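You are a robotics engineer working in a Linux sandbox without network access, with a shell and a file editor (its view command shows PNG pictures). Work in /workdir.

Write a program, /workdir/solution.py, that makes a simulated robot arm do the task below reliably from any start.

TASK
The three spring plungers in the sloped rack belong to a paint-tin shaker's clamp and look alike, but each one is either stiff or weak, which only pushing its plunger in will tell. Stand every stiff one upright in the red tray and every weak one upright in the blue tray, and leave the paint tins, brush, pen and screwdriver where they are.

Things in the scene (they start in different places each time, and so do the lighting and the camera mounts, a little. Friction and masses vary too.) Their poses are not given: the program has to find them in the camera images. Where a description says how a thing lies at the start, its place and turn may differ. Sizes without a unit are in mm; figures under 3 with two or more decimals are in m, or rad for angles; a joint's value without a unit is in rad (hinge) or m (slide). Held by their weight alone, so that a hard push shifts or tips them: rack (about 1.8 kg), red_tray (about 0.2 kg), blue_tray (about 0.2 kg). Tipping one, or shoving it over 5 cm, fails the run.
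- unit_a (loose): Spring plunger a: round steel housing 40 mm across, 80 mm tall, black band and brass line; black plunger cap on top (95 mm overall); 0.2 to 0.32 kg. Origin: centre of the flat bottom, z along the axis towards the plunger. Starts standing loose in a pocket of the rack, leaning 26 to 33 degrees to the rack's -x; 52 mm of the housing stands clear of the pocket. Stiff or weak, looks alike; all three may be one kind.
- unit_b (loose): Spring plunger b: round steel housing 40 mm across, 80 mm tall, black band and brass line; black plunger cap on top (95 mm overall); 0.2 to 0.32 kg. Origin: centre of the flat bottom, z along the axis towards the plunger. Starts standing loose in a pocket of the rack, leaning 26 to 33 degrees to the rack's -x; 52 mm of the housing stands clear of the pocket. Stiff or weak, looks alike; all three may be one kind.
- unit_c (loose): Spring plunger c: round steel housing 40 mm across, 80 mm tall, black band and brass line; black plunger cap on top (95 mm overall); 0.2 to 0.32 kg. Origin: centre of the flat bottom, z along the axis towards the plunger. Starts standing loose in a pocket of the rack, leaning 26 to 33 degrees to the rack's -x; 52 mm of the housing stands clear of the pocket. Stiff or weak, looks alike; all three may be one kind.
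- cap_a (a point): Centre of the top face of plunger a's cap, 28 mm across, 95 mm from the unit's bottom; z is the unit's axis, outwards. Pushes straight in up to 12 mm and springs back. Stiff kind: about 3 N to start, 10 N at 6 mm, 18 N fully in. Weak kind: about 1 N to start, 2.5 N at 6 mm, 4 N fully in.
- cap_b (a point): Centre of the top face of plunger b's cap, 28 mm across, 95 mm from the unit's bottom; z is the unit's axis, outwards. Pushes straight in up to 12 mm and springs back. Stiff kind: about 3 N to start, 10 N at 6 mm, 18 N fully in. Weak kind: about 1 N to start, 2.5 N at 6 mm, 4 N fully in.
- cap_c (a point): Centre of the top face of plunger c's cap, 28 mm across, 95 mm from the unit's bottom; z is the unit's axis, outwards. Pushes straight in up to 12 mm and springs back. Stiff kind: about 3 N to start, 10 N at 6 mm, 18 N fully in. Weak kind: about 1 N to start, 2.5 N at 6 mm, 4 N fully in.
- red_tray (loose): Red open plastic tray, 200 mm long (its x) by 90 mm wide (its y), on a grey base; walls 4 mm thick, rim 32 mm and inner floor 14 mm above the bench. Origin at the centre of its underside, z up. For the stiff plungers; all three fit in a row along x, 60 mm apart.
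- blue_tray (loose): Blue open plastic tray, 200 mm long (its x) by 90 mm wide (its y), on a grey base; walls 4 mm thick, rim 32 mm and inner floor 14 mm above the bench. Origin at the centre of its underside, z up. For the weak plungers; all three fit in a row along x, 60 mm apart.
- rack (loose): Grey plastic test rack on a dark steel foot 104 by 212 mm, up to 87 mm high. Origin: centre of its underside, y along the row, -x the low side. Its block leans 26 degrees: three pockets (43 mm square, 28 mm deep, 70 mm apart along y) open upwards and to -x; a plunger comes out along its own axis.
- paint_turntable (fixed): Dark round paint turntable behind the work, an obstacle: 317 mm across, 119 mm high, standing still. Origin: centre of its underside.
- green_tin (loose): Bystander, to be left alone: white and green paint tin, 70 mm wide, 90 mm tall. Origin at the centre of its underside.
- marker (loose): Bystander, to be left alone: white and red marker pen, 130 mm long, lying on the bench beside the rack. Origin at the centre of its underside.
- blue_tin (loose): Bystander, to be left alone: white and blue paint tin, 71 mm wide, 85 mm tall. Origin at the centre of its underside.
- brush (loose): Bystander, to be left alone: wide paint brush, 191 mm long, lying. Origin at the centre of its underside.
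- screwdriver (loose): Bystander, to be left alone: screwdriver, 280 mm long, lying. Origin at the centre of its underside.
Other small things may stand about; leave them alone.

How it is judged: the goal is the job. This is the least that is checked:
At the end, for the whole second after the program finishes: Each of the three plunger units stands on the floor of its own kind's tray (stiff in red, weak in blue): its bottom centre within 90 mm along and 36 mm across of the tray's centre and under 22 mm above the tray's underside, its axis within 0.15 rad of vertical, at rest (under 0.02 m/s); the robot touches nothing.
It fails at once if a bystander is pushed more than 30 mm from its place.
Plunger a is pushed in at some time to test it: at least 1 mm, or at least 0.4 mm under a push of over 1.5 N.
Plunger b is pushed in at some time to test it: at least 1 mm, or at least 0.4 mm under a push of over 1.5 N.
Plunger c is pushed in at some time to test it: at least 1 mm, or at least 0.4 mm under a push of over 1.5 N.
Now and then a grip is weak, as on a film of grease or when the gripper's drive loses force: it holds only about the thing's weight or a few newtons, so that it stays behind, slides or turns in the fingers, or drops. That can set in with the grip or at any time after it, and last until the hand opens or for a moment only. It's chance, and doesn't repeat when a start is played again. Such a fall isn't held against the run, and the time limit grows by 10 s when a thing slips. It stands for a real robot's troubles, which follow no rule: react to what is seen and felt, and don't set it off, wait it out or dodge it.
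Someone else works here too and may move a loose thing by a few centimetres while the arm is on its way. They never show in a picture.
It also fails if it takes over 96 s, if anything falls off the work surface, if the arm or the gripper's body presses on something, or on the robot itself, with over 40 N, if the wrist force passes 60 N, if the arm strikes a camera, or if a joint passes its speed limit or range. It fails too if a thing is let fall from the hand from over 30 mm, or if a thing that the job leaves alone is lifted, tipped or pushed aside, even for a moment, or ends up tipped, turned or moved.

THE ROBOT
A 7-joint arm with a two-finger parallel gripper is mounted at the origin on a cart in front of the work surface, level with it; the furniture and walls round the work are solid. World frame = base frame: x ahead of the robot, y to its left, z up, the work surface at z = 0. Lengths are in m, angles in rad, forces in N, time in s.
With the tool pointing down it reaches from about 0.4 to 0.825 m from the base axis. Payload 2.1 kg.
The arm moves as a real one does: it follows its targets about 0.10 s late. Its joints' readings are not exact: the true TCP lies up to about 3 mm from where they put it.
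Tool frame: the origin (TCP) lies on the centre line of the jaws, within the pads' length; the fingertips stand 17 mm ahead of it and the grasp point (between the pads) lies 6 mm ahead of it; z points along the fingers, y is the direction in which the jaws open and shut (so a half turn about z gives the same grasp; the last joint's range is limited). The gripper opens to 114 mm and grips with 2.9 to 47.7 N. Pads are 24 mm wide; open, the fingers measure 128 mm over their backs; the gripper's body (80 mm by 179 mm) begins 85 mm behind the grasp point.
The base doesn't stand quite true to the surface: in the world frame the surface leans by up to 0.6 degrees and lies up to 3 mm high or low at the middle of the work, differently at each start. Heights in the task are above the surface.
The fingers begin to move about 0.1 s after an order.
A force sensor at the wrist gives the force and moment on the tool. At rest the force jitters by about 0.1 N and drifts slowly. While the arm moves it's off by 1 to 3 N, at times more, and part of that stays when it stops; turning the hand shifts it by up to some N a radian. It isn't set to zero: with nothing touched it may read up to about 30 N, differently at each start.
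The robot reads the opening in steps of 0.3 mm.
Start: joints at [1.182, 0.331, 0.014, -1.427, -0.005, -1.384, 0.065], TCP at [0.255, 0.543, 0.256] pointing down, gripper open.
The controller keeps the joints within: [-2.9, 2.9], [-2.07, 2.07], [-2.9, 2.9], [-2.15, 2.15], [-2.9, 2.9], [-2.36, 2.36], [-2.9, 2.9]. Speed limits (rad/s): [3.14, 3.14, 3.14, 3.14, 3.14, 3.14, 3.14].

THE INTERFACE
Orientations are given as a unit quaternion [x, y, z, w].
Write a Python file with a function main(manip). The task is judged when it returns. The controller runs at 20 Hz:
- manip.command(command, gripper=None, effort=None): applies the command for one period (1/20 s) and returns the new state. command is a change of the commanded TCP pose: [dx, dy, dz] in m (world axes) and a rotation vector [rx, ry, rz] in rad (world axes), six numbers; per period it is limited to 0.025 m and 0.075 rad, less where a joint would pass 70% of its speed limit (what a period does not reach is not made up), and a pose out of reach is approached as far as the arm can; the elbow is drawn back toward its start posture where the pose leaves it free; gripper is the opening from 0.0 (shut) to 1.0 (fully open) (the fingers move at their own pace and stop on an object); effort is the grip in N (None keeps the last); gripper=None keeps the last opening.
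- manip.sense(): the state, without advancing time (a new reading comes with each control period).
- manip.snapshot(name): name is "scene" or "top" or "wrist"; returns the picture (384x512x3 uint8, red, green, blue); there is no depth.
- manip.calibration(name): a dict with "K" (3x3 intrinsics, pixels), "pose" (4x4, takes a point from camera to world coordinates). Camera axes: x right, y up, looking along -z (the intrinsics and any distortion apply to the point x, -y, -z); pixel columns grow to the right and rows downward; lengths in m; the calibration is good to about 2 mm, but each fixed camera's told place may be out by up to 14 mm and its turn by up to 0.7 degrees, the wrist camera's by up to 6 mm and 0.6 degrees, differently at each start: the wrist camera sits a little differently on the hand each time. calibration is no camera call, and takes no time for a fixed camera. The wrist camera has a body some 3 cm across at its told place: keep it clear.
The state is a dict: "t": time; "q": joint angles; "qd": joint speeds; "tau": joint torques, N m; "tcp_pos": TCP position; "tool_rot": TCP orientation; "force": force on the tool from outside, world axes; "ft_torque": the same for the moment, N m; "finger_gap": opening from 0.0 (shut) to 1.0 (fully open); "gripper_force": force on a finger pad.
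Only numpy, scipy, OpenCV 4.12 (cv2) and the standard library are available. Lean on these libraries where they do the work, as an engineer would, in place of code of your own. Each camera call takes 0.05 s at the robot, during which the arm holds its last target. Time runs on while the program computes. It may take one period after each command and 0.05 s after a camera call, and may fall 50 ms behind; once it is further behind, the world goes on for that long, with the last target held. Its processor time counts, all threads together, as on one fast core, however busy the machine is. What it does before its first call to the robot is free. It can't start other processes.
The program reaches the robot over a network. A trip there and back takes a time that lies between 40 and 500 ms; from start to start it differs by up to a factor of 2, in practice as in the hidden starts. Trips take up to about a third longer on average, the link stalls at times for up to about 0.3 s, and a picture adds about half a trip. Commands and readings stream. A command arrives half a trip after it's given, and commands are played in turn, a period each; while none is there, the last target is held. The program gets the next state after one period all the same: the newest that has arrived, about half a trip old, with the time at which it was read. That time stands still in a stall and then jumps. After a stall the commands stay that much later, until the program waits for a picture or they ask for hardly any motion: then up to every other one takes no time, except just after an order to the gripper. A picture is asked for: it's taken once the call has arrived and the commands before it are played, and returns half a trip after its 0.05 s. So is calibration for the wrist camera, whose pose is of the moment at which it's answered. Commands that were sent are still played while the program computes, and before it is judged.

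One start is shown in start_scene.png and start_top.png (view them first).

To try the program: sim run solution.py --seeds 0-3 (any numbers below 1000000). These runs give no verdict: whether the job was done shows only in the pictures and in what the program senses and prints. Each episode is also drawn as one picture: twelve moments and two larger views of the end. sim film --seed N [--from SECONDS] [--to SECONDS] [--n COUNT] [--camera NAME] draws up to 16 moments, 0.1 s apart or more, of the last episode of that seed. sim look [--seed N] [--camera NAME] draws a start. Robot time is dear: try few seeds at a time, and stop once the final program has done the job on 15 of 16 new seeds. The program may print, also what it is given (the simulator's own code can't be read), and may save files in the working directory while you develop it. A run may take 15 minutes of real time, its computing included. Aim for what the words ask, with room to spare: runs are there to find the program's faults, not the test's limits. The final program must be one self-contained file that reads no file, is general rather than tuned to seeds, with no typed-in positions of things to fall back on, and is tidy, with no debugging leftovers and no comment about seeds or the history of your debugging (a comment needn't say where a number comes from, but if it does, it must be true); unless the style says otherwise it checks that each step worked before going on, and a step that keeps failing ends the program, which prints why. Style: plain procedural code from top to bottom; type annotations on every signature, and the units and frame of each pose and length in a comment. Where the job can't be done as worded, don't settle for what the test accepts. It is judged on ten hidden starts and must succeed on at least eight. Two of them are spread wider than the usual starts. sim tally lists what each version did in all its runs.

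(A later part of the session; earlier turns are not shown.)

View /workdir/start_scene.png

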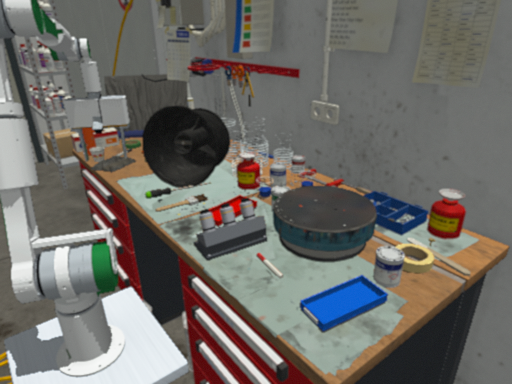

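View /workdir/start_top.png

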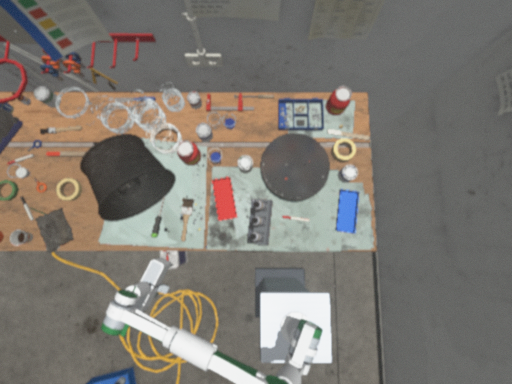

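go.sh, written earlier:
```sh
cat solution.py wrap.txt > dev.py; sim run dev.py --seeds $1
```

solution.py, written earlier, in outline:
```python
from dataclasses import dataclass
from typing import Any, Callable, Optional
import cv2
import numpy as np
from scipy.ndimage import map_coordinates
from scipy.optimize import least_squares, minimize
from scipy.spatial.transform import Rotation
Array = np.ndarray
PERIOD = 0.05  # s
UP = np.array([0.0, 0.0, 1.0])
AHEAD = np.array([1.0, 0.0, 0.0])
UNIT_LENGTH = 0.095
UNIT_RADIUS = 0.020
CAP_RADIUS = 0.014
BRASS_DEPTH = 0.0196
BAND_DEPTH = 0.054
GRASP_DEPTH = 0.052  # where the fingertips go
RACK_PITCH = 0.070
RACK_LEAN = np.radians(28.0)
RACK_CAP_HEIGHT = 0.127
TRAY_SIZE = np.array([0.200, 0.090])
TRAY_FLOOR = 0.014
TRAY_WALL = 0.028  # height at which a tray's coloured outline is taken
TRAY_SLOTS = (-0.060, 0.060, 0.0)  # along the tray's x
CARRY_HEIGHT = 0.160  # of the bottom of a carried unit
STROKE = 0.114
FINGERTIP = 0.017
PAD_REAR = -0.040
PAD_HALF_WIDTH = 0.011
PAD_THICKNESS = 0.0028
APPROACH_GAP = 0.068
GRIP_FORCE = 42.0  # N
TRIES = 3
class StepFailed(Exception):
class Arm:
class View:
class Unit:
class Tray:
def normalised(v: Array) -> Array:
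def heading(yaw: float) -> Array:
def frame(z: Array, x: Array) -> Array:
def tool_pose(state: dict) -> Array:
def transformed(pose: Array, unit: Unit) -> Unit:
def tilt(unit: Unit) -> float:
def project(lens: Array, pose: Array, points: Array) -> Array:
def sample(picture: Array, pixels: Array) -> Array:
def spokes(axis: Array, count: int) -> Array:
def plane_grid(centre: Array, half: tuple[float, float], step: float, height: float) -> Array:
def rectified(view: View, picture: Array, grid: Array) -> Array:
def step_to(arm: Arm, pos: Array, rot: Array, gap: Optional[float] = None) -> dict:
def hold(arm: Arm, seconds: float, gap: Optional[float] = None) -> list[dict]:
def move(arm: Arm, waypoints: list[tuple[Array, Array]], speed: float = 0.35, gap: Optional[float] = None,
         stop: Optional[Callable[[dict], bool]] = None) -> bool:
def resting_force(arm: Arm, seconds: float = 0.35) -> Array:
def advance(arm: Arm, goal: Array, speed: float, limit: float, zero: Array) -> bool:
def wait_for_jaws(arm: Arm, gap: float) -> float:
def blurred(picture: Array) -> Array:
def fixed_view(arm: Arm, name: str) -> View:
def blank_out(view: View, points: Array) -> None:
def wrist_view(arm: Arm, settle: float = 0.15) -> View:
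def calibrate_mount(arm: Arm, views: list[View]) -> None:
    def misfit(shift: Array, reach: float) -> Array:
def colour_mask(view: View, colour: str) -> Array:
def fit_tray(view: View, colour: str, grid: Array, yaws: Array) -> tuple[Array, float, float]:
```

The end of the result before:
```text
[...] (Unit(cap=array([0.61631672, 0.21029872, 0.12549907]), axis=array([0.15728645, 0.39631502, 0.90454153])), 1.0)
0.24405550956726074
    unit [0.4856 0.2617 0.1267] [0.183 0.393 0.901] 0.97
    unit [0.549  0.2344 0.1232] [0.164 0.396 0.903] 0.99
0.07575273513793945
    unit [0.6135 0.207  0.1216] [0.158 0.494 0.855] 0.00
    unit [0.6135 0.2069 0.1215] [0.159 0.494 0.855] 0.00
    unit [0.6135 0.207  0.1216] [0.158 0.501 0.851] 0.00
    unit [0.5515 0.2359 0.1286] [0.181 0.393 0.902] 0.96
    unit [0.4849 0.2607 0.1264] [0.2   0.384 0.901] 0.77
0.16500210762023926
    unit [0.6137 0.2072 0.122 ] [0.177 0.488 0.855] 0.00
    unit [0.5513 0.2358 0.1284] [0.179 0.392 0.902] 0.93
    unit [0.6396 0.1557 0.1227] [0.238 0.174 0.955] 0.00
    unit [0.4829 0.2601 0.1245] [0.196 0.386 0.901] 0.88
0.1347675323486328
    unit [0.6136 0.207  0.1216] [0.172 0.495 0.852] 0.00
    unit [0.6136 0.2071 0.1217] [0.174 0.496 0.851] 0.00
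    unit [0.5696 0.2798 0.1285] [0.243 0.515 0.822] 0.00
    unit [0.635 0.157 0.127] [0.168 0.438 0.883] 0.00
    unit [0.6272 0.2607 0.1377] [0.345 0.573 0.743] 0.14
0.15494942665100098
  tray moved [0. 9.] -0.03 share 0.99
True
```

```bash
cd /workdir; sh go.sh 0
```

```text
seed 0: ran (52.11 s, 0.43 s of it while the program computed)
  peaks (forces smoothed over 0.04 s; joint_speed as a share of its limit): {'wrist_N': 16.92, 'joint_speed': 0.59}
  printed:
    red tray at [ 0.562 -0.258], yaw 0.21, share 0.94
    blue tray at [0.538 0.444], yaw -0.21, share 0.89
    rack [0.56  0.236 0.127] [ 0.91 -0.41  0.  ] 0.51
    wrist camera shift [ 2.1 -2.4  5.5] mm, contrast 0.059
    rack [0.554 0.239 0.127] [ 0.93 -0.36  0.  ] 0.67
    [0.17, 0.0, 0.21]
    [0.96, 0.96, 0.97]
    T 2.7833
        unit [0.4849 0.2614 0.1254] [0.171 0.395 0.903] 0.95
      depth -1.9 mm force 8.11 N
      depth 0.6 mm force 10.43 N
        unit [0.4857 0.2618 0.1271] [0.175 0.395 0.902] 0.94
        unit [0.5157 0.2299 0.1215] [0.088 0.41  0.908] 0.00
      gap 0.03876642592918795 [ 0.66133873  0.49011577 -0.37151783] 41.97170865460066
      held [ -1.1  -0.1 -25. ] [ 0.023  0.008 -1.   ] 0.71 gap 0.0388
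      held [ -1.4  -0.2 -24.4] [ 0.023  0.009 -1.   ] 0.78 gap 0.0388
      tray moved [1. 9.] -0.03 share 0.73
      held [ -1.5  -0.1 -24.3] [ 0.02   0.011 -1.   ] 0.75 gap 0.0388
      touch False 0.010199209615120747 [-1.20325639  0.22151736  3.90941044]
        unit [ 0.508  -0.2638  0.1003] [ 0.006 -0.012  1.   ] 0.94
        unit [ 0.5233 -0.239   0.1057] [0.016 0.001 1.   ] 0.00
    T 18.0917
        unit [0.5498 0.2347 0.1255] [0.171 0.395 0.902] 0.97
        unit [0.5694 0.2704 0.1233] [0.041 0.528 0.848] 0.00
      depth -1.9 mm force 8.19 N
      depth -0.2 mm force 12.18 N
        unit [0.5505 0.2356 0.1272] [0.176 0.39  0.904] 0.90
        unit [0.5811 0.2039 0.1215] [0.102 0.412 0.906] 0.00
        unit [0.5766 0.2652 0.1248] [0.208 0.49  0.847] 0.00
      gap 0.03876642592918795 [ 1.0107375   0.78090461 -0.73100685] 41.996949054300785
      held [ -0.9  -0.1 -37.1] [ 0.028  0.009 -1.   ] 0.75 gap 0.0388
      held [ -0.6  -0.1 -37.5] [ 0.029  0.005 -1.   ] 0.71 gap 0.0388
      tray moved [3. 0.] 0.03 share 0.71
      held [ -0.7  -0.2 -37.4] [ 0.03   0.005 -1.   ] 0.71 gap 0.0388
      touch False 0.011759952275752342 [0.15691041 0.67112117 3.43737983]
        unit [ 0.629  -0.24    0.1006] [ 0.005 -0.011  1.   ] 0.96
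        unit [ 0.6417 -0.2163  0.1087] [0.004 0.011 1.   ] 0.28
        unit [ 0.6058 -0.2649  0.1061] [ 0.014 -0.109  0.994] 0.10
    T 35.1083
        unit [0.6141 0.2077 0.1243] [0.165 0.398 0.903] 0.96
      depth -2.2 mm force 8.48 N
      depth -1.0 mm force 11.07 N
        unit [0.6151 0.207  0.1271] [0.181 0.389 0.903] 0.94
        unit [0.6318 0.1835 0.1234] [0.192 0.361 0.913] 0.10
        unit [0.6379 0.2396 0.1194] [0.179 0.457 0.871] 0.07
      gap 0.03876642592918795 [ 0.06358175  0.02470485 -0.87649036] 41.991001457499806
      held [ -1.   -0.1 -38. ] [ 0.033  0.01  -0.999] 0.69 gap 0.0388
      held [ -1.   -0.  -37.7] [ 0.033  0.007 -0.999] 0.73 gap 0.0388
      tray moved [-3. -3.] 0.00 share 0.55
      held [ -1.3   0.  -37.2] [ 0.03   0.009 -1.   ] 0.62 gap 0.0388
      touch False 0.01119007069606201 [-0.44083416  0.33236964  4.14490488]
        unit [ 0.5671 -0.2555  0.0998] [ 0.005 -0.014  1.   ] 0.95
        unit [ 0.5794 -0.2307  0.1078] [ 0.057 -0.001  0.998] 0.00
        unit [ 0.5458 -0.275   0.1108] [0.147 0.042 0.988] 0.15
    REC rec/0.pkl 50.7333
seed 0 drawn, picture: /workdir/pics/film_3_0.png
1 run
```

```bash
cd /workdir; cat > a3.py <<'E'
import pickle,sys,numpy as np,cv2
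import matplotlib;matplotlib.use('Agg');import matplotlib.pyplot as P
E
python3 a3.py; cat > a3.py <<'E'
import pickle,sys,numpy as np,cv2
from solution import *
np.set_printoptions(precision=2,suppress=True,linewidth=150)
L,P=pickle.load(open('rec/%s.pkl'%sys.argv[1],'rb'))
a,b=map(float,sys.argv[2:4])
p=P[0][3]['tcp_pos'].copy();first=None
for c,g,s in L:
    p=p+c[:3]
    if a<s['t']<b:
        T=tool_pose(s);Rm=T[:3,:3]
        if first is None: first=(s['tcp_pos'],s['force'])
        print('%.2f'%s['t'],'cmd',(p-first[0])@Rm*1e3,'pos',(s['tcp_pos']-first[0])@Rm*1e3,'F',(s['force']-first[1])@Rm,'gap %.1f %.1f'%(s['finger_gap']*114,s['gripper_force']))
E
cat > pics.py <<'E'
import pickle,sys,numpy as np,cv2
L,P=pickle.load(open('rec/%s.pkl'%sys.argv[1],'rb'))
a,b=map(float,sys.argv[2:4])
ims=[cv2.putText(p[2].copy(),'%d %.1f'%(i,p[3]['t']),(5,20),0,.7,(255,255,0),2) for i,p in enumerate(P) if p[0]=='pic' and a<p[3]['t']<b][:12]
while len(ims)%3: ims.append(ims[0]*0)
cv2.imwrite('m.png',np.vstack([np.hstack(ims[i:i+3]) for i in range(0,len(ims),3)])[...,::-1])
E
python3 a3.py 0 4.5 17; python3 pics.py 0 2 23
```

View /workdir/m.png

View /workdir/pics/film_3_0.png

```text
4.53 cmd [-3.12 -2.08  6.5 ] pos [0. 0. 0.] F [0. 0. 0.] gap 27.6 0.0
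4.57 cmd [-3.12 -2.1   7.2 ] pos [-0.13  0.16  2.83] F [0.28 0.46 0.37] gap 21.8 0.0
4.62 cmd [-3.12 -2.13  9.29] pos [-0.13  0.27  4.72] F [0.12 1.32 0.  ] gap 14.1 0.0
4.67 cmd [-3.13 -2.14 12.09] pos [-0.02  0.27  5.15] F [-0.06  1.38  0.17] gap 8.3 0.0
4.72 cmd [-3.14 -2.15 14.89] pos [0.12 0.21 5.86] F [-0.    1.04 -0.83] gap 2.6 0.0
4.78 cmd [-3.15 -2.15 17.69] pos [0.15 0.2  7.48] F [-0.21  1.89 -0.45] gap 0.9 0.0
4.82 cmd [-3.16 -2.16 19.79] pos [0.13 0.23 9.47] F [ 0.08  1.07 -0.17] gap 0.6 0.0
4.88 cmd [-3.16 -2.17 20.49] pos [ 0.1   0.3  12.67] F [ 0.2   1.6  -0.02] gap 0.6 0.0
4.92 cmd [-3.15 -2.17 20.49] pos [ 0.06  0.36 15.35] F [ 0.13  0.96 -0.76] gap 0.6 0.0
4.97 cmd [-3.16 -2.19 20.49] pos [ 0.14  0.61 16.92] F [-0.26  1.97 -3.18] gap 0.6 1.7
5.03 cmd [-3.17 -2.16 20.49] pos [ 0.17  0.44 17.1 ] F [-0.5   1.64 -3.84] gap 0.6 1.8
5.07 cmd [-3.18 -2.15 20.49] pos [ 0.18  0.37 17.14] F [-0.29  1.84 -3.83] gap 0.6 1.9
5.12 cmd [-3.18 -2.14 20.49] pos [ 0.17  0.34 17.21] F [-0.57  1.93 -4.16] gap 0.6 1.9
5.17 cmd [-3.18 -2.14 20.49] pos [ 0.16  0.32 17.32] F [-0.42  2.39 -3.94] gap 0.6 2.0
5.22 cmd [-3.18 -2.15 20.49] pos [ 0.15  0.32 17.46] F [-0.17  2.27 -4.59] gap 0.6 2.0
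5.28 cmd [-3.18 -2.15 20.74] pos [ 0.15  0.32 17.62] F [-0.32  2.25 -4.57] gap 0.6 2.1
5.33 cmd [-3.18 -2.16 21.49] pos [ 0.15  0.32 17.75] F [-0.28  1.87 -4.61] gap 0.6 2.2
5.38 cmd [-3.18 -2.17 22.49] pos [ 0.14  0.34 17.91] F [-0.5   1.92 -5.18] gap 0.6 2.3
5.42 cmd [-3.18 -2.17 23.49] pos [ 0.16  0.31 18.25] F [-0.47  2.07 -5.38] gap 0.6 2.5
5.47 cmd [-3.18 -2.17 24.49] pos [ 0.16  0.32 18.85] F [-0.47  2.32 -6.25] gap 0.6 2.8
5.52 cmd [-3.19 -2.18 25.49] pos [ 0.17  0.34 19.44] F [-0.57  2.97 -6.91] gap 0.6 3.2
5.58 cmd [-3.2  -2.18 26.49] pos [ 0.18  0.34 20.23] F [-0.64  2.43 -7.75] gap 0.6 3.6
5.62 cmd [-3.21 -2.17 27.49] pos [ 0.19  0.34 20.78] F [-1.    2.45 -8.58] gap 0.6 3.9
5.67 cmd [-3.22 -2.17 28.49] pos [ 0.2   0.33 21.43] F [-0.3   2.62 -9.51] gap 0.6 4.3
5.72 cmd [-3.23 -2.16 29.49] pos [ 0.2   0.32 22.08] F [-0.24  3.07 -9.72] gap 0.6 4.7
5.78 cmd [-3.24 -2.16 30.24] pos [ 0.2   0.32 22.84] F [ -0.54   3.11 -10.78] gap 0.6 5.1
5.83 cmd [-3.25 -2.17 30.49] pos [ 0.12  0.49 23.47] F [ -0.58   2.96 -11.28] gap 0.6 5.4
5.87 cmd [-3.25 -2.16 30.49] pos [ 0.11  0.51 23.96] F [ -0.44   2.92 -11.92] gap 0.6 5.7
5.92 cmd [-3.26 -2.16 30.49] pos [ 0.08  0.57 24.41] F [ -0.3    2.89 -12.43] gap 0.6 5.9
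5.97 cmd [-3.26 -2.16 30.49] pos [ 0.07  0.57 24.6 ] F [ -0.5    2.92 -12.55] gap 0.6 6.0
6.03 cmd [-3.27 -2.16 30.49] pos [ 0.06  0.57 24.61] F [ -0.53   2.76 -12.57] gap 0.6 6.0
6.08 cmd [-3.27 -2.15 30.49] pos [ 0.06  0.57 24.6 ] F [ -0.58   2.9  -12.44] gap 0.6 6.0
6.12 cmd [-3.27 -2.15 30.49] pos [ 0.06  0.57 24.6 ] F [ -0.56   2.74 -12.3 ] gap 0.6 5.9
6.17 cmd [-3.27 -2.15 30.49] pos [ 0.06  0.57 24.6 ] F [ -0.75   2.84 -12.43] gap 0.6 5.9
6.22 cmd [-3.27 -2.15 30.49] pos [ 0.06  0.57 24.6 ] F [ -0.61   2.75 -12.16] gap 0.6 5.9
6.28 cmd [-3.27 -2.15 30.49] pos [ 0.06  0.57 24.6 ] F [ -0.53   2.78 -12.42] gap 0.6 5.9
6.33 cmd [-3.27 -2.15 30.69] pos [ 0.06  0.57 24.6 ] F [ -0.45   2.94 -12.28] gap 0.6 5.9
6.38 cmd [-3.28 -2.16 31.29] pos [ 0.06  0.57 24.6 ] F [ -0.45   2.55 -12.22] gap 0.6 5.9
6.42 cmd [-3.28 -2.16 32.09] pos [ 0.05  0.58 24.62] F [ -0.67   2.75 -12.24] gap 0.6 6.0
6.47 cmd [-3.29 -2.16 32.89] pos [ 0.04  0.6  24.74] F [ -0.77   2.99 -12.73] gap 0.6 6.1
6.53 cmd [-3.29 -2.16 33.69] pos [ 0.04  0.61 25.17] F [ -0.73   3.17 -12.89] gap 0.6 6.4
6.57 cmd [-3.3  -2.17 34.29] pos [ 0.03  0.64 25.56] F [ -0.82   3.22 -13.58] gap 0.6 6.8
6.62 cmd [-3.31 -2.16 34.29] pos [ 0.    0.68 25.95] F [ -0.94   2.94 -15.31] gap 0.6 7.4
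6.67 cmd [-3.32 -2.16 34.28] pos [-0.02  0.7  26.24] F [ -0.66   2.82 -16.25] gap 0.6 7.8
6.72 cmd [-3.33 -2.15 34.28] pos [-0.03  0.71 26.4 ] F [ -0.4    2.68 -16.4 ] gap 0.6 7.9
6.77 cmd [-3.33 -2.15 34.28] pos [-0.03  0.69 26.67] F [ -0.53   2.78 -14.42] gap 0.6 7.1
6.83 cmd [-3.32 -2.15 34.28] pos [-0.02  0.7  27.01] F [ -0.56   2.68 -14.83] gap 0.6 7.1
6.88 cmd [-3.32 -2.15 34.28] pos [-0.02  0.69 27.09] F [ -0.76   2.78 -14.69] gap 0.6 7.1
6.92 cmd [-3.32 -2.15 34.28] pos [-0.02  0.69 27.11] F [ -0.92   2.75 -14.68] gap 0.6 7.1
6.97 cmd [-3.32 -2.15 34.28] pos [-0.01  0.68 27.13] F [ -0.96   2.79 -14.65] gap 0.6 7.1
7.03 cmd [-3.32 -2.15 34.28] pos [-0.01  0.68 27.13] F [ -0.78   2.58 -14.66] gap 0.6 7.1
7.08 cmd [-3.32 -2.15 33.29] pos [-0.01  0.68 27.13] F [ -0.82   2.65 -14.72] gap 0.6 7.1
7.11 cmd [-3.3  -2.14 30.32] pos [-0.01  0.68 27.13] F [ -1.01   2.6  -14.67] gap 0.6 7.1
7.17 cmd [-3.28 -2.13 26.36] pos [-0.01  0.67 27.1 ] F [ -0.98   2.5  -14.28] gap 0.6 6.9
7.22 cmd [-3.25 -2.12 22.4 ] pos [-0.03  0.65 27.  ] F [ -0.82   2.57 -13.34] gap 0.6 6.6
7.27 cmd [-3.23 -2.12 18.45] pos [-0.01  0.6  25.85] F [ -1.08   2.41 -12.57] gap 0.6 6.4
7.33 cmd [-3.2  -2.11 15.48] pos [-0.04  0.61 22.78] F [ 0.5   2.05 -9.78] gap 0.6 4.6
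7.38 cmd [-3.18 -2.12 14.49] pos [-0.07  0.64 20.12] F [ 0.73  1.54 -6.71] gap 0.6 3.2
7.42 cmd [-3.17 -2.13 14.49] pos [-0.09  0.72 17.57] F [-0.18  1.24 -4.14] gap 0.6 1.8
7.47 cmd [-3.15 -2.13 14.49] pos [-0.36  0.76 15.92] F [ 0.3   0.3  -1.09] gap 0.6 0.3
7.52 cmd [-3.12 -2.17 14.49] pos [-0.95  1.37 15.41] F [-0.16  1.09 -0.27] gap 0.6 0.0
7.58 cmd [-3.11 -2.17 14.5 ] pos [-0.92  1.36 14.82] F [ 0.1   0.41 -0.24] gap 2.0 0.0
7.62 cmd [-3.11 -2.17 14.5 ] pos [-0.73  1.38 14.42] F [-0.14  0.6   0.1 ] gap 6.9 0.0
7.67 cmd [-3.12 -2.16 14.5 ] pos [-0.51  1.27 14.06] F [-0.23  0.86 -0.24] gap 12.9 0.0
7.72 cmd [-3.12 -2.16 14.49] pos [-0.34  1.14 13.74] F [-0.28  0.68 -0.09] gap 19.5 0.0
7.77 cmd [-3.13 -2.15 14.49] pos [-0.24  1.02 13.52] F [-0.03  0.7  -0.34] gap 25.0 0.0
7.82 cmd [-3.13 -2.15 14.49] pos [-0.15  0.87 13.3 ] F [ 0.04  0.47 -0.37] gap 31.9 0.0
7.87 cmd [-3.13 -2.15 14.49] pos [-0.1   0.75 13.14] F [ 0.17  0.9  -0.5 ] gap 38.8 0.0
7.92 cmd [-3.14 -2.14 14.49] pos [-0.06  0.62 13.01] F [-0.03  0.74 -0.67] gap 46.5 0.0
7.97 cmd [-3.14 -2.14 14.49] pos [-0.04  0.54 12.94] F [-0.06  1.01 -0.16] gap 53.4 0.0
8.03 cmd [-3.14 -2.14 14.49] pos [-0.02  0.46 12.9 ] F [ 0.14  0.97 -0.22] gap 60.0 0.0
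8.07 cmd [-3.14 -2.14 14.49] pos [-0.02  0.4  12.88] F [ 0.14  0.62 -0.46] gap 65.2 0.0
8.12 cmd [-3.14 -2.14 14.49] pos [-0.02  0.36 12.88] F [-0.03  0.86 -0.45] gap 66.9 0.0
8.32 cmd [-3.14 -2.15 14.49] pos [ 0.01  0.23 12.91] F [ 0.04  0.88 -0.5 ] gap 68.1 0.0
8.38 cmd [-3.14 -2.15 14.49] pos [ 0.01  0.23 12.91] F [ 0.13  0.85 -0.15] gap 68.1 0.0
8.42 cmd [-3.14 -2.15 14.49] pos [ 0.01  0.21 12.91] F [ 0.04  0.98 -0.47] gap 68.1 0.0
8.47 cmd [-3.06 -2.14 15.13] pos [ 0.02  0.18 12.92] F [ 0.03  1.15 -0.53] gap 68.1 0.0
8.53 cmd [-2.82 -2.11 17.05] pos [ 0.04  0.14 12.93] F [-0.13  0.98 -0.4 ] gap 68.1 0.0
8.57 cmd [-2.59 -2.09 20.15] pos [ 0.06  0.11 12.95] F [ 0.07  1.01 -0.25] gap 68.1 0.0
8.62 cmd [-2.52 -2.09 24.35] pos [ 0.16  0.14 13.  ] F [ 0.06  1.53 -0.01] gap 68.1 0.0
8.68 cmd [-2.58 -2.03 29.11] pos [ 1.07 -0.34 13.43] F [ 0.52  1.04 -0.37] gap 68.1 0.0
8.72 cmd [-2.6  -2.   33.86] pos [ 1.36 -0.46 15.72] F [ 0.92  1.08 -1.69] gap 68.1 0.0
8.77 cmd [-2.61 -2.   38.61] pos [ 1.21 -0.49 18.87] F [ 1.39  0.51 -0.62] gap 68.1 0.0
8.82 cmd [-2.6  -2.01 43.36] pos [ 0.78 -0.54 23.38] F [-0.26  0.25  0.3 ] gap 68.1 0.0
8.88 cmd [-2.59 -2.04 48.11] pos [ 0.38 -0.43 29.01] F [-0.47  0.89  0.58] gap 68.1 0.0
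8.92 cmd [-2.59 -2.06 52.86] pos [ 0.34 -0.33 33.22] F [-0.57  1.73 -1.19] gap 68.1 0.0
8.97 cmd [-2.57 -2.11 57.61] pos [ 0.34 -0.17 38.39] F [-0.11  3.19 -0.83] gap 68.1 0.0
9.02 cmd [-2.56 -2.16 62.36] pos [ 0.37 -0.07 43.55] F [-0.28  1.74 -0.8 ] gap 68.1 0.0
9.07 cmd [-2.53 -2.21 67.11] pos [ 0.39 -0.01 49.5 ] F [ 0.02  2.17 -0.62] gap 68.1 0.0
9.12 cmd [-2.52 -2.25 71.86] pos [ 0.39 -0.01 53.7 ] F [-0.37  2.29 -0.65] gap 68.1 0.0
9.17 cmd [-2.5  -2.29 75.42] pos [ 0.39 -0.01 58.68] F [ 0.4   1.1  -0.13] gap 68.1 0.0
9.22 cmd [-2.51 -2.32 76.61] pos [ 0.47 -0.   63.6 ] F [-0.14  1.93  0.91] gap 68.1 0.0
9.28 cmd [-2.49 -2.37 76.61] pos [ 0.5   0.06 69.03] F [ 0.13  1.36 -0.76] gap 68.1 0.0
9.31 cmd [-2.47 -2.41 76.61] pos [ 0.49  0.15 71.54] F [0.12 1.62 0.81] gap 68.1 0.0
9.38 cmd [-2.45 -2.45 76.61] pos [ 0.69  0.31 74.28] F [ 0.06  0.99 -0.17] gap 68.1 0.0
9.42 cmd [-2.47 -2.43 76.61] pos [ 0.96  0.41 74.72] F [ 0.02  1.23 -0.24] gap 68.1 0.0
9.45 cmd [-2.49 -2.42 76.61] pos [ 1.14  0.46 74.8 ] F [-0.08  1.2  -0.39] gap 68.1 0.0
9.52 cmd [-2.51 -2.41 76.61] pos [ 1.26  0.45 74.86] F [-0.08  1.15 -0.02] gap 66.9 0.0
9.57 cmd [-2.53 -2.41 76.61] pos [ 1.28  0.46 74.86] F [ 0.09  1.2  -0.31] gap 62.6 0.0
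9.62 cmd [-2.54 -2.43 76.6 ] pos [ 1.22  0.44 74.86] F [ 0.25  1.13 -0.5 ] gap 55.4 0.0
9.68 cmd [-2.55 -2.43 76.6 ] pos [ 1.13  0.39 74.87] F [-0.02  1.5  -0.26] gap 48.8 0.0
9.72 cmd [-2.56 -2.35 76.61] pos [ 1.26  0.16 74.93] F [-0.03 -0.36  0.71] gap 42.2 0.1
9.78 cmd [-2.61 -2.28 76.61] pos [ 1.11 -0.36 74.9 ] F [0.5  0.1  0.84] gap 38.8 42.0
9.82 cmd [-2.57 -2.3  76.61] pos [ 0.84 -0.45 74.92] F [ 0.34  0.24 -0.27] gap 38.8 42.0
9.87 cmd [-2.58 -2.31 76.61] pos [ 0.82 -0.48 74.93] F [ 0.14  0.27 -0.18] gap 38.8 42.0
9.93 cmd [-2.58 -2.32 76.61] pos [ 0.82 -0.5  74.93] F [ 0.48  0.09 -0.35] gap 38.8 42.0
9.97 cmd [-2.55 -2.3  75.48] pos [ 0.68 -0.66 74.93] F [-0.51  0.37 -0.31] gap 39.1 10.9
10.03 cmd [-2.55 -2.29 72.11] pos [ 0.67 -0.68 74.92] F [-0.03 -0.01  0.1 ] gap 39.1 7.2
10.07 cmd [-2.53 -2.28 67.61] pos [ 0.66 -0.68 74.92] F [ 0.18  0.01 -0.16] gap 39.1 6.8
10.12 cmd [-2.48 -2.35 63.11] pos [ 0.39 -0.47 74.9 ] F [ 0.74 -1.67  0.35] gap 39.1 6.8
10.17 cmd [-2.36 -2.53 58.6 ] pos [-0.21  0.11 74.27] F [-0.58 -1.28  0.97] gap 39.1 6.8
10.22 cmd [-2.29 -2.61 54.1 ] pos [-0.45  0.33 70.98] F [-1.55 -0.47  0.58] gap 39.1 6.8
10.28 cmd [-2.3  -2.56 49.6 ] pos [-0.24  0.33 66.69] F [-0.8   0.81  1.18] gap 39.1 6.8
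10.32 cmd [-2.34 -2.47 45.1 ] pos [ 0.15  0.43 61.84] F [ 0.49 -0.39  0.46] gap 38.8 42.0
10.37 cmd [-2.33 -2.43 40.6 ] pos [ 0.32  0.71 58.23] F [0.48 0.37 3.94] gap 38.8 42.0
10.41 cmd [-2.35 -2.37 36.1 ] pos [ 0.53  0.86 54.3 ] F [-1.34 -0.04  2.25] gap 38.8 42.0
10.47 cmd [-2.38 -2.29 32.73] pos [ 0.85  0.87 48.45] F [ 0.48 -1.24  2.25] gap 38.8 42.0
10.53 cmd [-2.39 -2.24 31.61] pos [ 1.15  0.94 42.61] F [0.13 0.47 2.12] gap 38.8 42.0
10.57 cmd [-2.41 -2.22 31.61] pos [ 1.41  1.02 37.79] F [0.16 0.65 1.89] gap 38.8 42.0
10.62 cmd [-2.44 -2.18 31.61] pos [ 1.54  0.91 33.71] F [1.06 0.26 1.83] gap 38.8 42.0
10.68 cmd [-2.45 -2.14 31.61] pos [ 1.48  0.72 31.22] F [0.48 0.39 1.16] gap 38.8 42.0
10.88 cmd [-2.45 -1.92 31.09] pos [ 0.91  0.65 30.16] F [-0.17  0.01  2.12] gap 38.8 42.0
10.93 cmd [-2.45 -0.81 28.82] pos [ 0.83  0.61 30.14] F [-0.11 -0.16  2.61] gap 38.8 42.0
10.98 cmd [-2.44  1.75 23.54] pos [ 0.7   0.61 29.97] F [ 0.16 -0.39  2.77] gap 38.8 42.0
11.03 cmd [-2.42  6.03 14.75] pos [ 0.53  1.04 29.06] F [ 0.39 -0.13  3.23] gap 38.8 42.0
11.07 cmd [-2.42 11.77  2.96] pos [ 0.33  2.12 27.  ] F [-0.19 -1.19  4.52] gap 38.8 42.0
11.12 cmd [ -2.43  18.38 -10.57] pos [ 0.06  4.62 21.98] F [-0.66  0.08  4.14] gap 38.8 42.0
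11.18 cmd [ -2.13  25.49 -23.87] pos [-0.08  9.38 11.9 ] F [-1.67 -1.7   5.02] gap 38.8 42.0
11.22 cmd [ -0.74  33.4  -34.61] pos [-0.08 12.89  4.32] F [-2.17 -2.12  5.18] gap 38.8 42.0
11.28 cmd [  2.49  42.64 -41.01] pos [ -0.01  20.93 -13.18] F [-1.23  0.31  2.13] gap 38.8 42.0
11.32 cmd [  7.77  53.46 -42.35] pos [  0.13  26.22 -24.13] F [-2.08  1.14  2.35] gap 38.8 42.0
11.38 cmd [ 14.59  65.64 -39.52] pos [  1.27  34.42 -36.73] F [-0.68  0.05  1.57] gap 38.8 42.0
11.43 cmd [ 22.06  78.85 -34.3 ] pos [  3.51  41.92 -43.57] F [-0.08 -0.38  4.01] gap 38.8 42.0
11.47 cmd [ 29.36  92.49 -28.77] pos [  6.42  48.27 -46.95] F [-0.15 -3.53  3.58] gap 38.8 42.0
11.53 cmd [ 35.83 106.58 -23.49] pos [ 11.22  59.34 -47.05] F [-1.69 -1.45  2.99] gap 38.8 42.0
11.58 cmd [ 41.47 121.09 -18.73] pos [ 19.1   74.96 -43.29] F [-1.68 -1.73  2.08] gap 38.8 42.0
11.63 cmd [ 46.76 135.91 -14.13] pos [ 25.77  89.89 -38.71] F [ 0.07  1.58 -0.14] gap 38.8 42.0
11.68 cmd [ 51.83 150.96  -9.67] pos [ 30.82 102.52 -34.84] F [0.01 1.38 0.94] gap 38.8 42.0
11.72 cmd [ 55.79 166.49  -5.89] pos [ 36.09 117.74 -30.5 ] F [0.56 1.37 0.36] gap 38.8 42.0
11.78 cmd [ 59.05 182.37  -2.5 ] pos [ 40.55 133.16 -26.52] F [-0.33  0.93  1.33] gap 38.8 42.0
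11.82 cmd [ 61.6  198.56   0.52] pos [ 44.3  148.8  -22.94] F [-2.83  0.76  1.75] gap 38.8 42.0
11.88 cmd [ 62.74 215.25   2.81] pos [ 47.88 167.49 -19.18] F [-0.98 -0.05  4.21] gap 38.8 42.0
11.93 cmd [ 63.86 231.99   5.24] pos [ 50.38 184.   -16.28] F [ 3.09 -0.09  1.91] gap 38.8 42.0
11.98 cmd [ 64.37 248.92   7.04] pos [ 51.99 200.54 -13.91] F [ 0.77 -1.44  1.4 ] gap 38.8 42.0
12.03 cmd [ 64.14 266.06   8.4 ] pos [ 52.86 217.2  -11.94] F [-0.77 -0.68  3.68] gap 38.8 42.0
12.08 cmd [ 63.23 283.36   9.35] pos [ 53.06 234.05 -10.39] F [ 0.81 -3.08  2.42] gap 38.8 42.0
12.13 cmd [ 61.63 300.79   9.86] pos [ 52.58 251.08  -9.26] F [ 0.31 -2.32  2.76] gap 38.8 42.0
12.18 cmd [ 59.35 318.32   9.93] pos [ 51.41 268.24  -8.57] F [ 0.72 -2.21  0.52] gap 38.8 42.0
12.22 cmd [ 58.6  335.5   10.96] pos [ 50.25 279.74  -8.36] F [-0.01 -0.9   0.53] gap 38.8 42.0
12.28 cmd [ 53.89 353.37   9.41] pos [ 47.47 299.93  -8.47] F [-0.96 -5.1   1.37] gap 38.8 42.0
12.32 cmd [ 49.59 371.05   8.11] pos [ 44.35 317.28  -9.06] F [-0.59 -4.09  1.  ] gap 38.8 42.0
12.38 cmd [ 44.46 388.73   6.43] pos [ 40.04 334.69  -9.51] F [-0.26 -3.88  2.57] gap 38.8 42.0
12.43 cmd [ 37.47 406.48   2.71] pos [ 32.63 354.61 -10.83] F [-2.01 -4.34  1.05] gap 38.8 42.0
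12.47 cmd [ 32.45 423.89   0.79] pos [ 27.18 369.13 -13.06] F [-2.6  -4.74 -0.16] gap 38.8 42.0
12.53 cmd [ 24.15 441.4   -3.61] pos [ 19.93 389.26 -16.7 ] F [-0.9  -7.09 -0.62] gap 38.8 42.0
12.58 cmd [ 16.42 458.66  -7.6 ] pos [ 13.4  406.12 -20.18] F [-0.38 -4.97  1.71] gap 38.8 42.0
12.63 cmd [  7.95 475.76 -12.1 ] pos [  6.15 422.78 -24.08] F [-1.49 -5.06 -0.22] gap 38.8 42.0
12.67 cmd [  2.06 492.73 -14.8 ] pos [  0.91 433.81 -26.92] F [-2.13 -3.44  1.99] gap 38.8 42.0
12.72 cmd [ -9.03 508.77 -21.66] pos [ -8.97 452.94 -32.58] F [-0.23 -3.68  0.4 ] gap 38.8 42.0
12.78 cmd [-20.31 522.37 -28.85] pos [-19.99 472.56 -38.61] F [-2.72 -5.11  0.6 ] gap 38.8 42.0
12.83 cmd [-30.08 532.17 -35.25] pos [-29.37 489.16 -44.07] F [-2.18 -5.04 -0.06] gap 38.8 42.0
12.88 cmd [-39.38 537.5  -41.85] pos [-38.82 505.05 -49.7 ] F [-1.33 -5.53  0.78] gap 38.8 42.0
12.93 cmd [-46.51 539.41 -45.33] pos [-46.87 518.17 -52.55] F [-0.55 -1.67  2.25] gap 38.8 42.0
12.97 cmd [-53.14 539.17 -48.25] pos [-54.01 531.12 -55.05] F [ 2.19 -1.14  0.68] gap 38.8 42.0
13.02 cmd [-56.32 538.61 -50.83] pos [-58.84 537.94 -57.58] F [ 0.02 -0.91  1.92] gap 38.8 42.0
13.08 cmd [-58.71 538.07 -53.82] pos [-62.61 543.21 -60.26] F [ 0.33 -3.45  0.67] gap 38.8 42.0
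13.13 cmd [-60.12 537.75 -55.44] pos [-62.88 543.3  -61.49] F [-0.86 -3.52  0.51] gap 38.8 42.0
13.33 cmd [-65.42 536.47 -60.9 ] pos [-62.94 534.88 -65.16] F [-0.05 -5.24  1.32] gap 38.8 42.0
13.38 cmd [-66.12 536.26 -59.16] pos [-62.8  535.83 -64.3 ] F [-0.51 -5.44  1.54] gap 38.8 42.0
13.43 cmd [-67.87 535.71 -55.62] pos [-61.   537.39 -63.1 ] F [-0.28 -5.47  0.78] gap 38.8 42.0
13.48 cmd [-71.75 534.56 -50.87] pos [-60.18 538.43 -62.44] F [-0.35 -5.72  0.24] gap 38.8 42.0
13.53 cmd [-76.92 533.04 -44.26] pos [-59.58 539.6  -59.43] F [ 0.27 -6.33  1.05] gap 38.8 42.0
13.58 cmd [-82.3  531.42 -36.29] pos [-59.39 540.51 -54.17] F [ 2.46 -3.28  0.99] gap 38.8 42.0
13.63 cmd [-87.13 529.82 -29.65] pos [-63.59 538.65 -50.55] F [-0.67 -5.18  1.65] gap 38.8 42.0
13.68 cmd [-90.17 528.72 -21.89] pos [-68.49 536.24 -45.8 ] F [ 1.33 -4.62  0.74] gap 38.8 42.0
13.72 cmd [-91.84 528.07 -12.51] pos [-71.76 534.49 -42.24] F [-0.34 -6.22  1.36] gap 38.8 42.0
13.78 cmd [-90.45 528.11  -1.72] pos [-77.51 532.27 -32.86] F [-0.89 -4.52 -0.37] gap 38.8 42.0
13.83 cmd [-89.09 528.22  10.69] pos [-80.14 531.91 -23.86] F [-1.99 -3.58  1.  ] gap 38.8 42.0
13.88 cmd [-87.68 528.35  23.08] pos [-81.89 531.72 -14.94] F [-2.02 -4.04  2.07] gap 38.8 42.0
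13.92 cmd [-87.16 528.27  35.63] pos [-82.64 532.14  -8.4 ] F [-2.45 -3.79  0.35] gap 38.8 42.0
13.97 cmd [-86.45 528.21  46.66] pos [-82.64 532.94   4.6 ] F [-1.83 -4.81 -2.94] gap 38.8 42.0
14.03 cmd [-86.17 528.18  54.13] pos [-83.09 532.92  16.19] F [-2.25 -4.1   0.72] gap 38.8 42.0
14.07 cmd [-86.11 528.15  58.49] pos [-83.5  532.68  27.65] F [ 0.78 -5.53 -0.65] gap 38.8 42.0
14.13 cmd [-86.17 528.16  60.09] pos [-83.99 532.16  39.34] F [-0.45 -5.1   2.05] gap 38.8 42.0
14.18 cmd [-86.23 528.18  60.26] pos [-84.41 531.76  46.97] F [-0.56 -5.54  1.62] gap 38.8 42.0
14.23 cmd [-86.27 528.18  60.22] pos [-84.54 531.59  52.15] F [-0.58 -4.99  2.37] gap 38.8 42.0
14.28 cmd [-86.39 528.16  60.21] pos [-84.55 531.52  54.88] F [ 0.05 -4.61  1.82] gap 38.8 42.0
14.33 cmd [-86.56 528.14  60.15] pos [-84.47 531.47  55.86] F [-0.04 -4.67  1.16] gap 38.8 42.0
14.53 cmd [-86.94 528.08  60.16] pos [-84.42 530.82  57.06] F [ 0.29 -4.75  0.8 ] gap 38.8 42.0
14.57 cmd [-86.94 528.07  60.17] pos [-84.44 530.79  57.17] F [-0.06 -4.46  0.98] gap 38.8 42.0
14.62 cmd [-86.87 528.08  60.24] pos [-84.52 530.87  57.35] F [-0.21 -4.29  1.22] gap 38.8 42.0
14.68 cmd [-86.76 528.09  61.16] pos [-84.53 530.94  57.55] F [ 0.04 -4.6   1.35] gap 38.8 42.0
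14.72 cmd [-86.71 528.08  63.9 ] pos [-84.56 530.95  57.71] F [-0.22 -4.41  1.17] gap 38.8 42.0
14.78 cmd [-86.7  528.04  67.7 ] pos [-84.54 531.01  58.13] F [-0.05 -4.75  0.75] gap 38.8 42.0
14.82 cmd [-86.77 527.96  71.74] pos [-84.46 531.11  58.94] F [-0.43 -4.89  0.77] gap 38.8 42.0
14.88 cmd [-86.87 527.81  76.14] pos [-84.27 531.32  61.47] F [-0.49 -3.74  1.2 ] gap 38.8 42.0
14.93 cmd [-86.85 527.75  79.21] pos [-84.25 531.29  64.9 ] F [-0.04 -4.3   1.17] gap 38.8 42.0
14.97 cmd [-86.75 527.77  80.08] pos [-84.43 531.03  68.02] F [-0.59 -5.39  1.09] gap 38.8 42.0
15.03 cmd [-86.67 527.77  80.26] pos [-84.64 530.74  72.5 ] F [-0.34 -4.25  1.42] gap 38.8 42.0
15.08 cmd [-86.6  527.79  80.6 ] pos [-84.84 530.5   75.32] F [-0.48 -5.53  1.47] gap 38.8 42.0
15.13 cmd [-86.59 527.79  81.16] pos [-84.94 530.4   76.81] F [-1.01 -5.24  1.48] gap 38.8 42.0
15.18 cmd [-86.64 527.74  81.99] pos [-84.82 530.56  77.6 ] F [-0.19 -5.04  1.1 ] gap 38.8 42.0
15.23 cmd [-86.66 527.69  82.82] pos [-84.65 530.77  78.17] F [ 0.15 -4.41  1.11] gap 38.8 42.0
15.28 cmd [-86.64 527.68  83.45] pos [-84.59 530.83  78.6 ] F [ 0.05 -4.5   1.1 ] gap 38.8 42.0
15.32 cmd [-86.63 527.68  84.01] pos [-84.6  530.82  79.15] F [-0.36 -4.74  1.34] gap 38.8 42.0
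15.38 cmd [-86.63 527.67  84.57] pos [-84.62 530.79  79.84] F [-0.22 -4.19  1.15] gap 38.8 42.0
15.43 cmd [-86.64 527.67  85.15] pos [-84.64 530.77  80.35] F [ 0.32 -4.55  1.  ] gap 38.8 42.0
15.48 cmd [-86.66 527.66  85.71] pos [-84.67 530.75  81.05] F [-0.49 -4.74  0.82] gap 38.8 42.0
15.53 cmd [-86.67 527.65  86.28] pos [-84.69 530.72  81.66] F [-0.38 -4.42  1.3 ] gap 38.8 42.0
15.58 cmd [-86.68 527.65  86.86] pos [-84.71 530.7   82.26] F [-0.04 -4.05  1.19] gap 38.8 42.0
15.63 cmd [-86.7  527.64  87.44] pos [-84.73 530.69  82.85] F [ 0.45 -4.42  1.18] gap 38.8 42.0
15.68 cmd [-86.71 527.63  88.02] pos [-84.75 530.67  83.45] F [ 0.77 -4.56  1.43] gap 38.8 42.0
15.73 cmd [-86.72 527.62  88.6 ] pos [-84.77 530.66  84.04] F [ 0.89 -4.78  0.95] gap 38.8 42.0
15.78 cmd [-86.74 527.61  89.18] pos [-84.78 530.65  84.63] F [ 0.62 -4.97  1.28] gap 38.8 42.0
15.83 cmd [-86.75 527.6   89.76] pos [-84.8  530.63  85.22] F [ 0.27 -4.95  1.11] gap 38.8 42.0
15.88 cmd [-86.76 527.59  90.35] pos [-84.81 530.62  85.81] F [ 0.3  -4.85  1.27] gap 38.8 42.0
15.92 cmd [-86.77 527.58  90.93] pos [-84.82 530.62  86.2 ] F [ 0.21 -4.98  1.46] gap 38.8 42.0
15.97 cmd [-86.79 527.57  91.52] pos [-84.83 530.6   86.89] F [ 0.04 -5.29  1.26] gap 38.8 42.0
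16.02 cmd [-86.8  527.57  92.1 ] pos [-84.85 530.59  87.47] F [ 0.1  -4.42  0.99] gap 38.8 42.0
16.08 cmd [-86.81 527.56  92.69] pos [-84.86 530.58  88.16] F [ 0.37 -4.55  1.22] gap 38.8 42.0
16.13 cmd [-86.82 527.55  93.27] pos [-84.88 530.57  88.74] F [-0.01 -4.81  1.3 ] gap 38.8 42.0
16.18 cmd [-86.83 527.54  93.86] pos [-84.88 530.56  89.23] F [-0.13 -4.76  1.04] gap 38.8 42.0
16.23 cmd [-86.85 527.53  94.44] pos [-84.9  530.55  89.82] F [ 0.21 -4.59  1.25] gap 38.8 42.0
16.28 cmd [-86.86 527.52  95.03] pos [-84.91 530.54  90.5 ] F [-0.14 -4.59  1.16] gap 38.8 42.0
16.33 cmd [-86.87 527.51  95.62] pos [-84.93 530.54  91.09] F [-0.11 -4.67  0.87] gap 38.8 42.0
16.37 cmd [-86.36 527.58  96.22] pos [-84.31 530.65  91.23] F [-0.41 -4.57 -1.25] gap 38.8 42.0
16.40 cmd [-84.89 527.8   96.88] pos [-82.78 530.93  91.36] F [-1.07 -4.87 -2.95] gap 38.8 42.0
16.48 cmd [-84.3  527.89  96.89] pos [-82.04 531.08  91.5 ] F [-0.52 -5.87 -6.56] gap 38.8 42.0
16.52 cmd [-84.68 527.83  96.9 ] pos [-82.36 531.02  91.54] F [-0.87 -6.53 -8.22] gap 38.8 42.0
16.57 cmd [-84.85 527.8   96.92] pos [-82.49 530.98  91.59] F [-1.06 -6.54 -9.08] gap 38.8 42.0
16.63 cmd [-85.   527.77  96.93] pos [-82.59 530.96  91.64] F [ -1.17  -6.74 -10.51] gap 38.8 42.0
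16.68 cmd [-85.41 527.67  97.16] pos [-82.58 531.05  92.01] F [-2.98 -7.76 -4.18] gap 39.3 0.1
16.73 cmd [-86.86 526.94  99.79] pos [-81.65 532.4   95.98] F [ 2.48 -3.8  -1.23] gap 43.4 0.0
16.78 cmd [-86.62 527.25  98.35] pos [-83.14 531.56  94.87] F [-0.09 -4.68 -2.04] gap 49.4 0.0
16.83 cmd [-86.15 527.6   96.85] pos [-84.32 530.68  93.85] F [-0.15 -5.2  -1.67] gap 55.7 0.0
16.88 cmd [-86.33 527.56  96.93] pos [-84.52 530.73  94.1 ] F [ 0.6  -4.32 -2.14] gap 62.3 0.0
16.93 cmd [-86.49 527.54  96.87] pos [-84.69 530.69  94.14] F [ 0.54 -4.16 -2.  ] gap 66.0 0.0
16.98 cmd [-86.55 527.55  96.37] pos [-84.8  530.63  94.15] F [ 0.4  -4.45 -2.21] gap 67.2 0.0
Traceback (most recent call last):
  File "/workdir/a3.py", line 2, in <module>
    import matplotlib;matplotlib.use('Agg');import matplotlib.pyplot as P
    ^^^^^^^^^^^^^^^^^
ModuleNotFoundError: No module named 'matplotlib'
```

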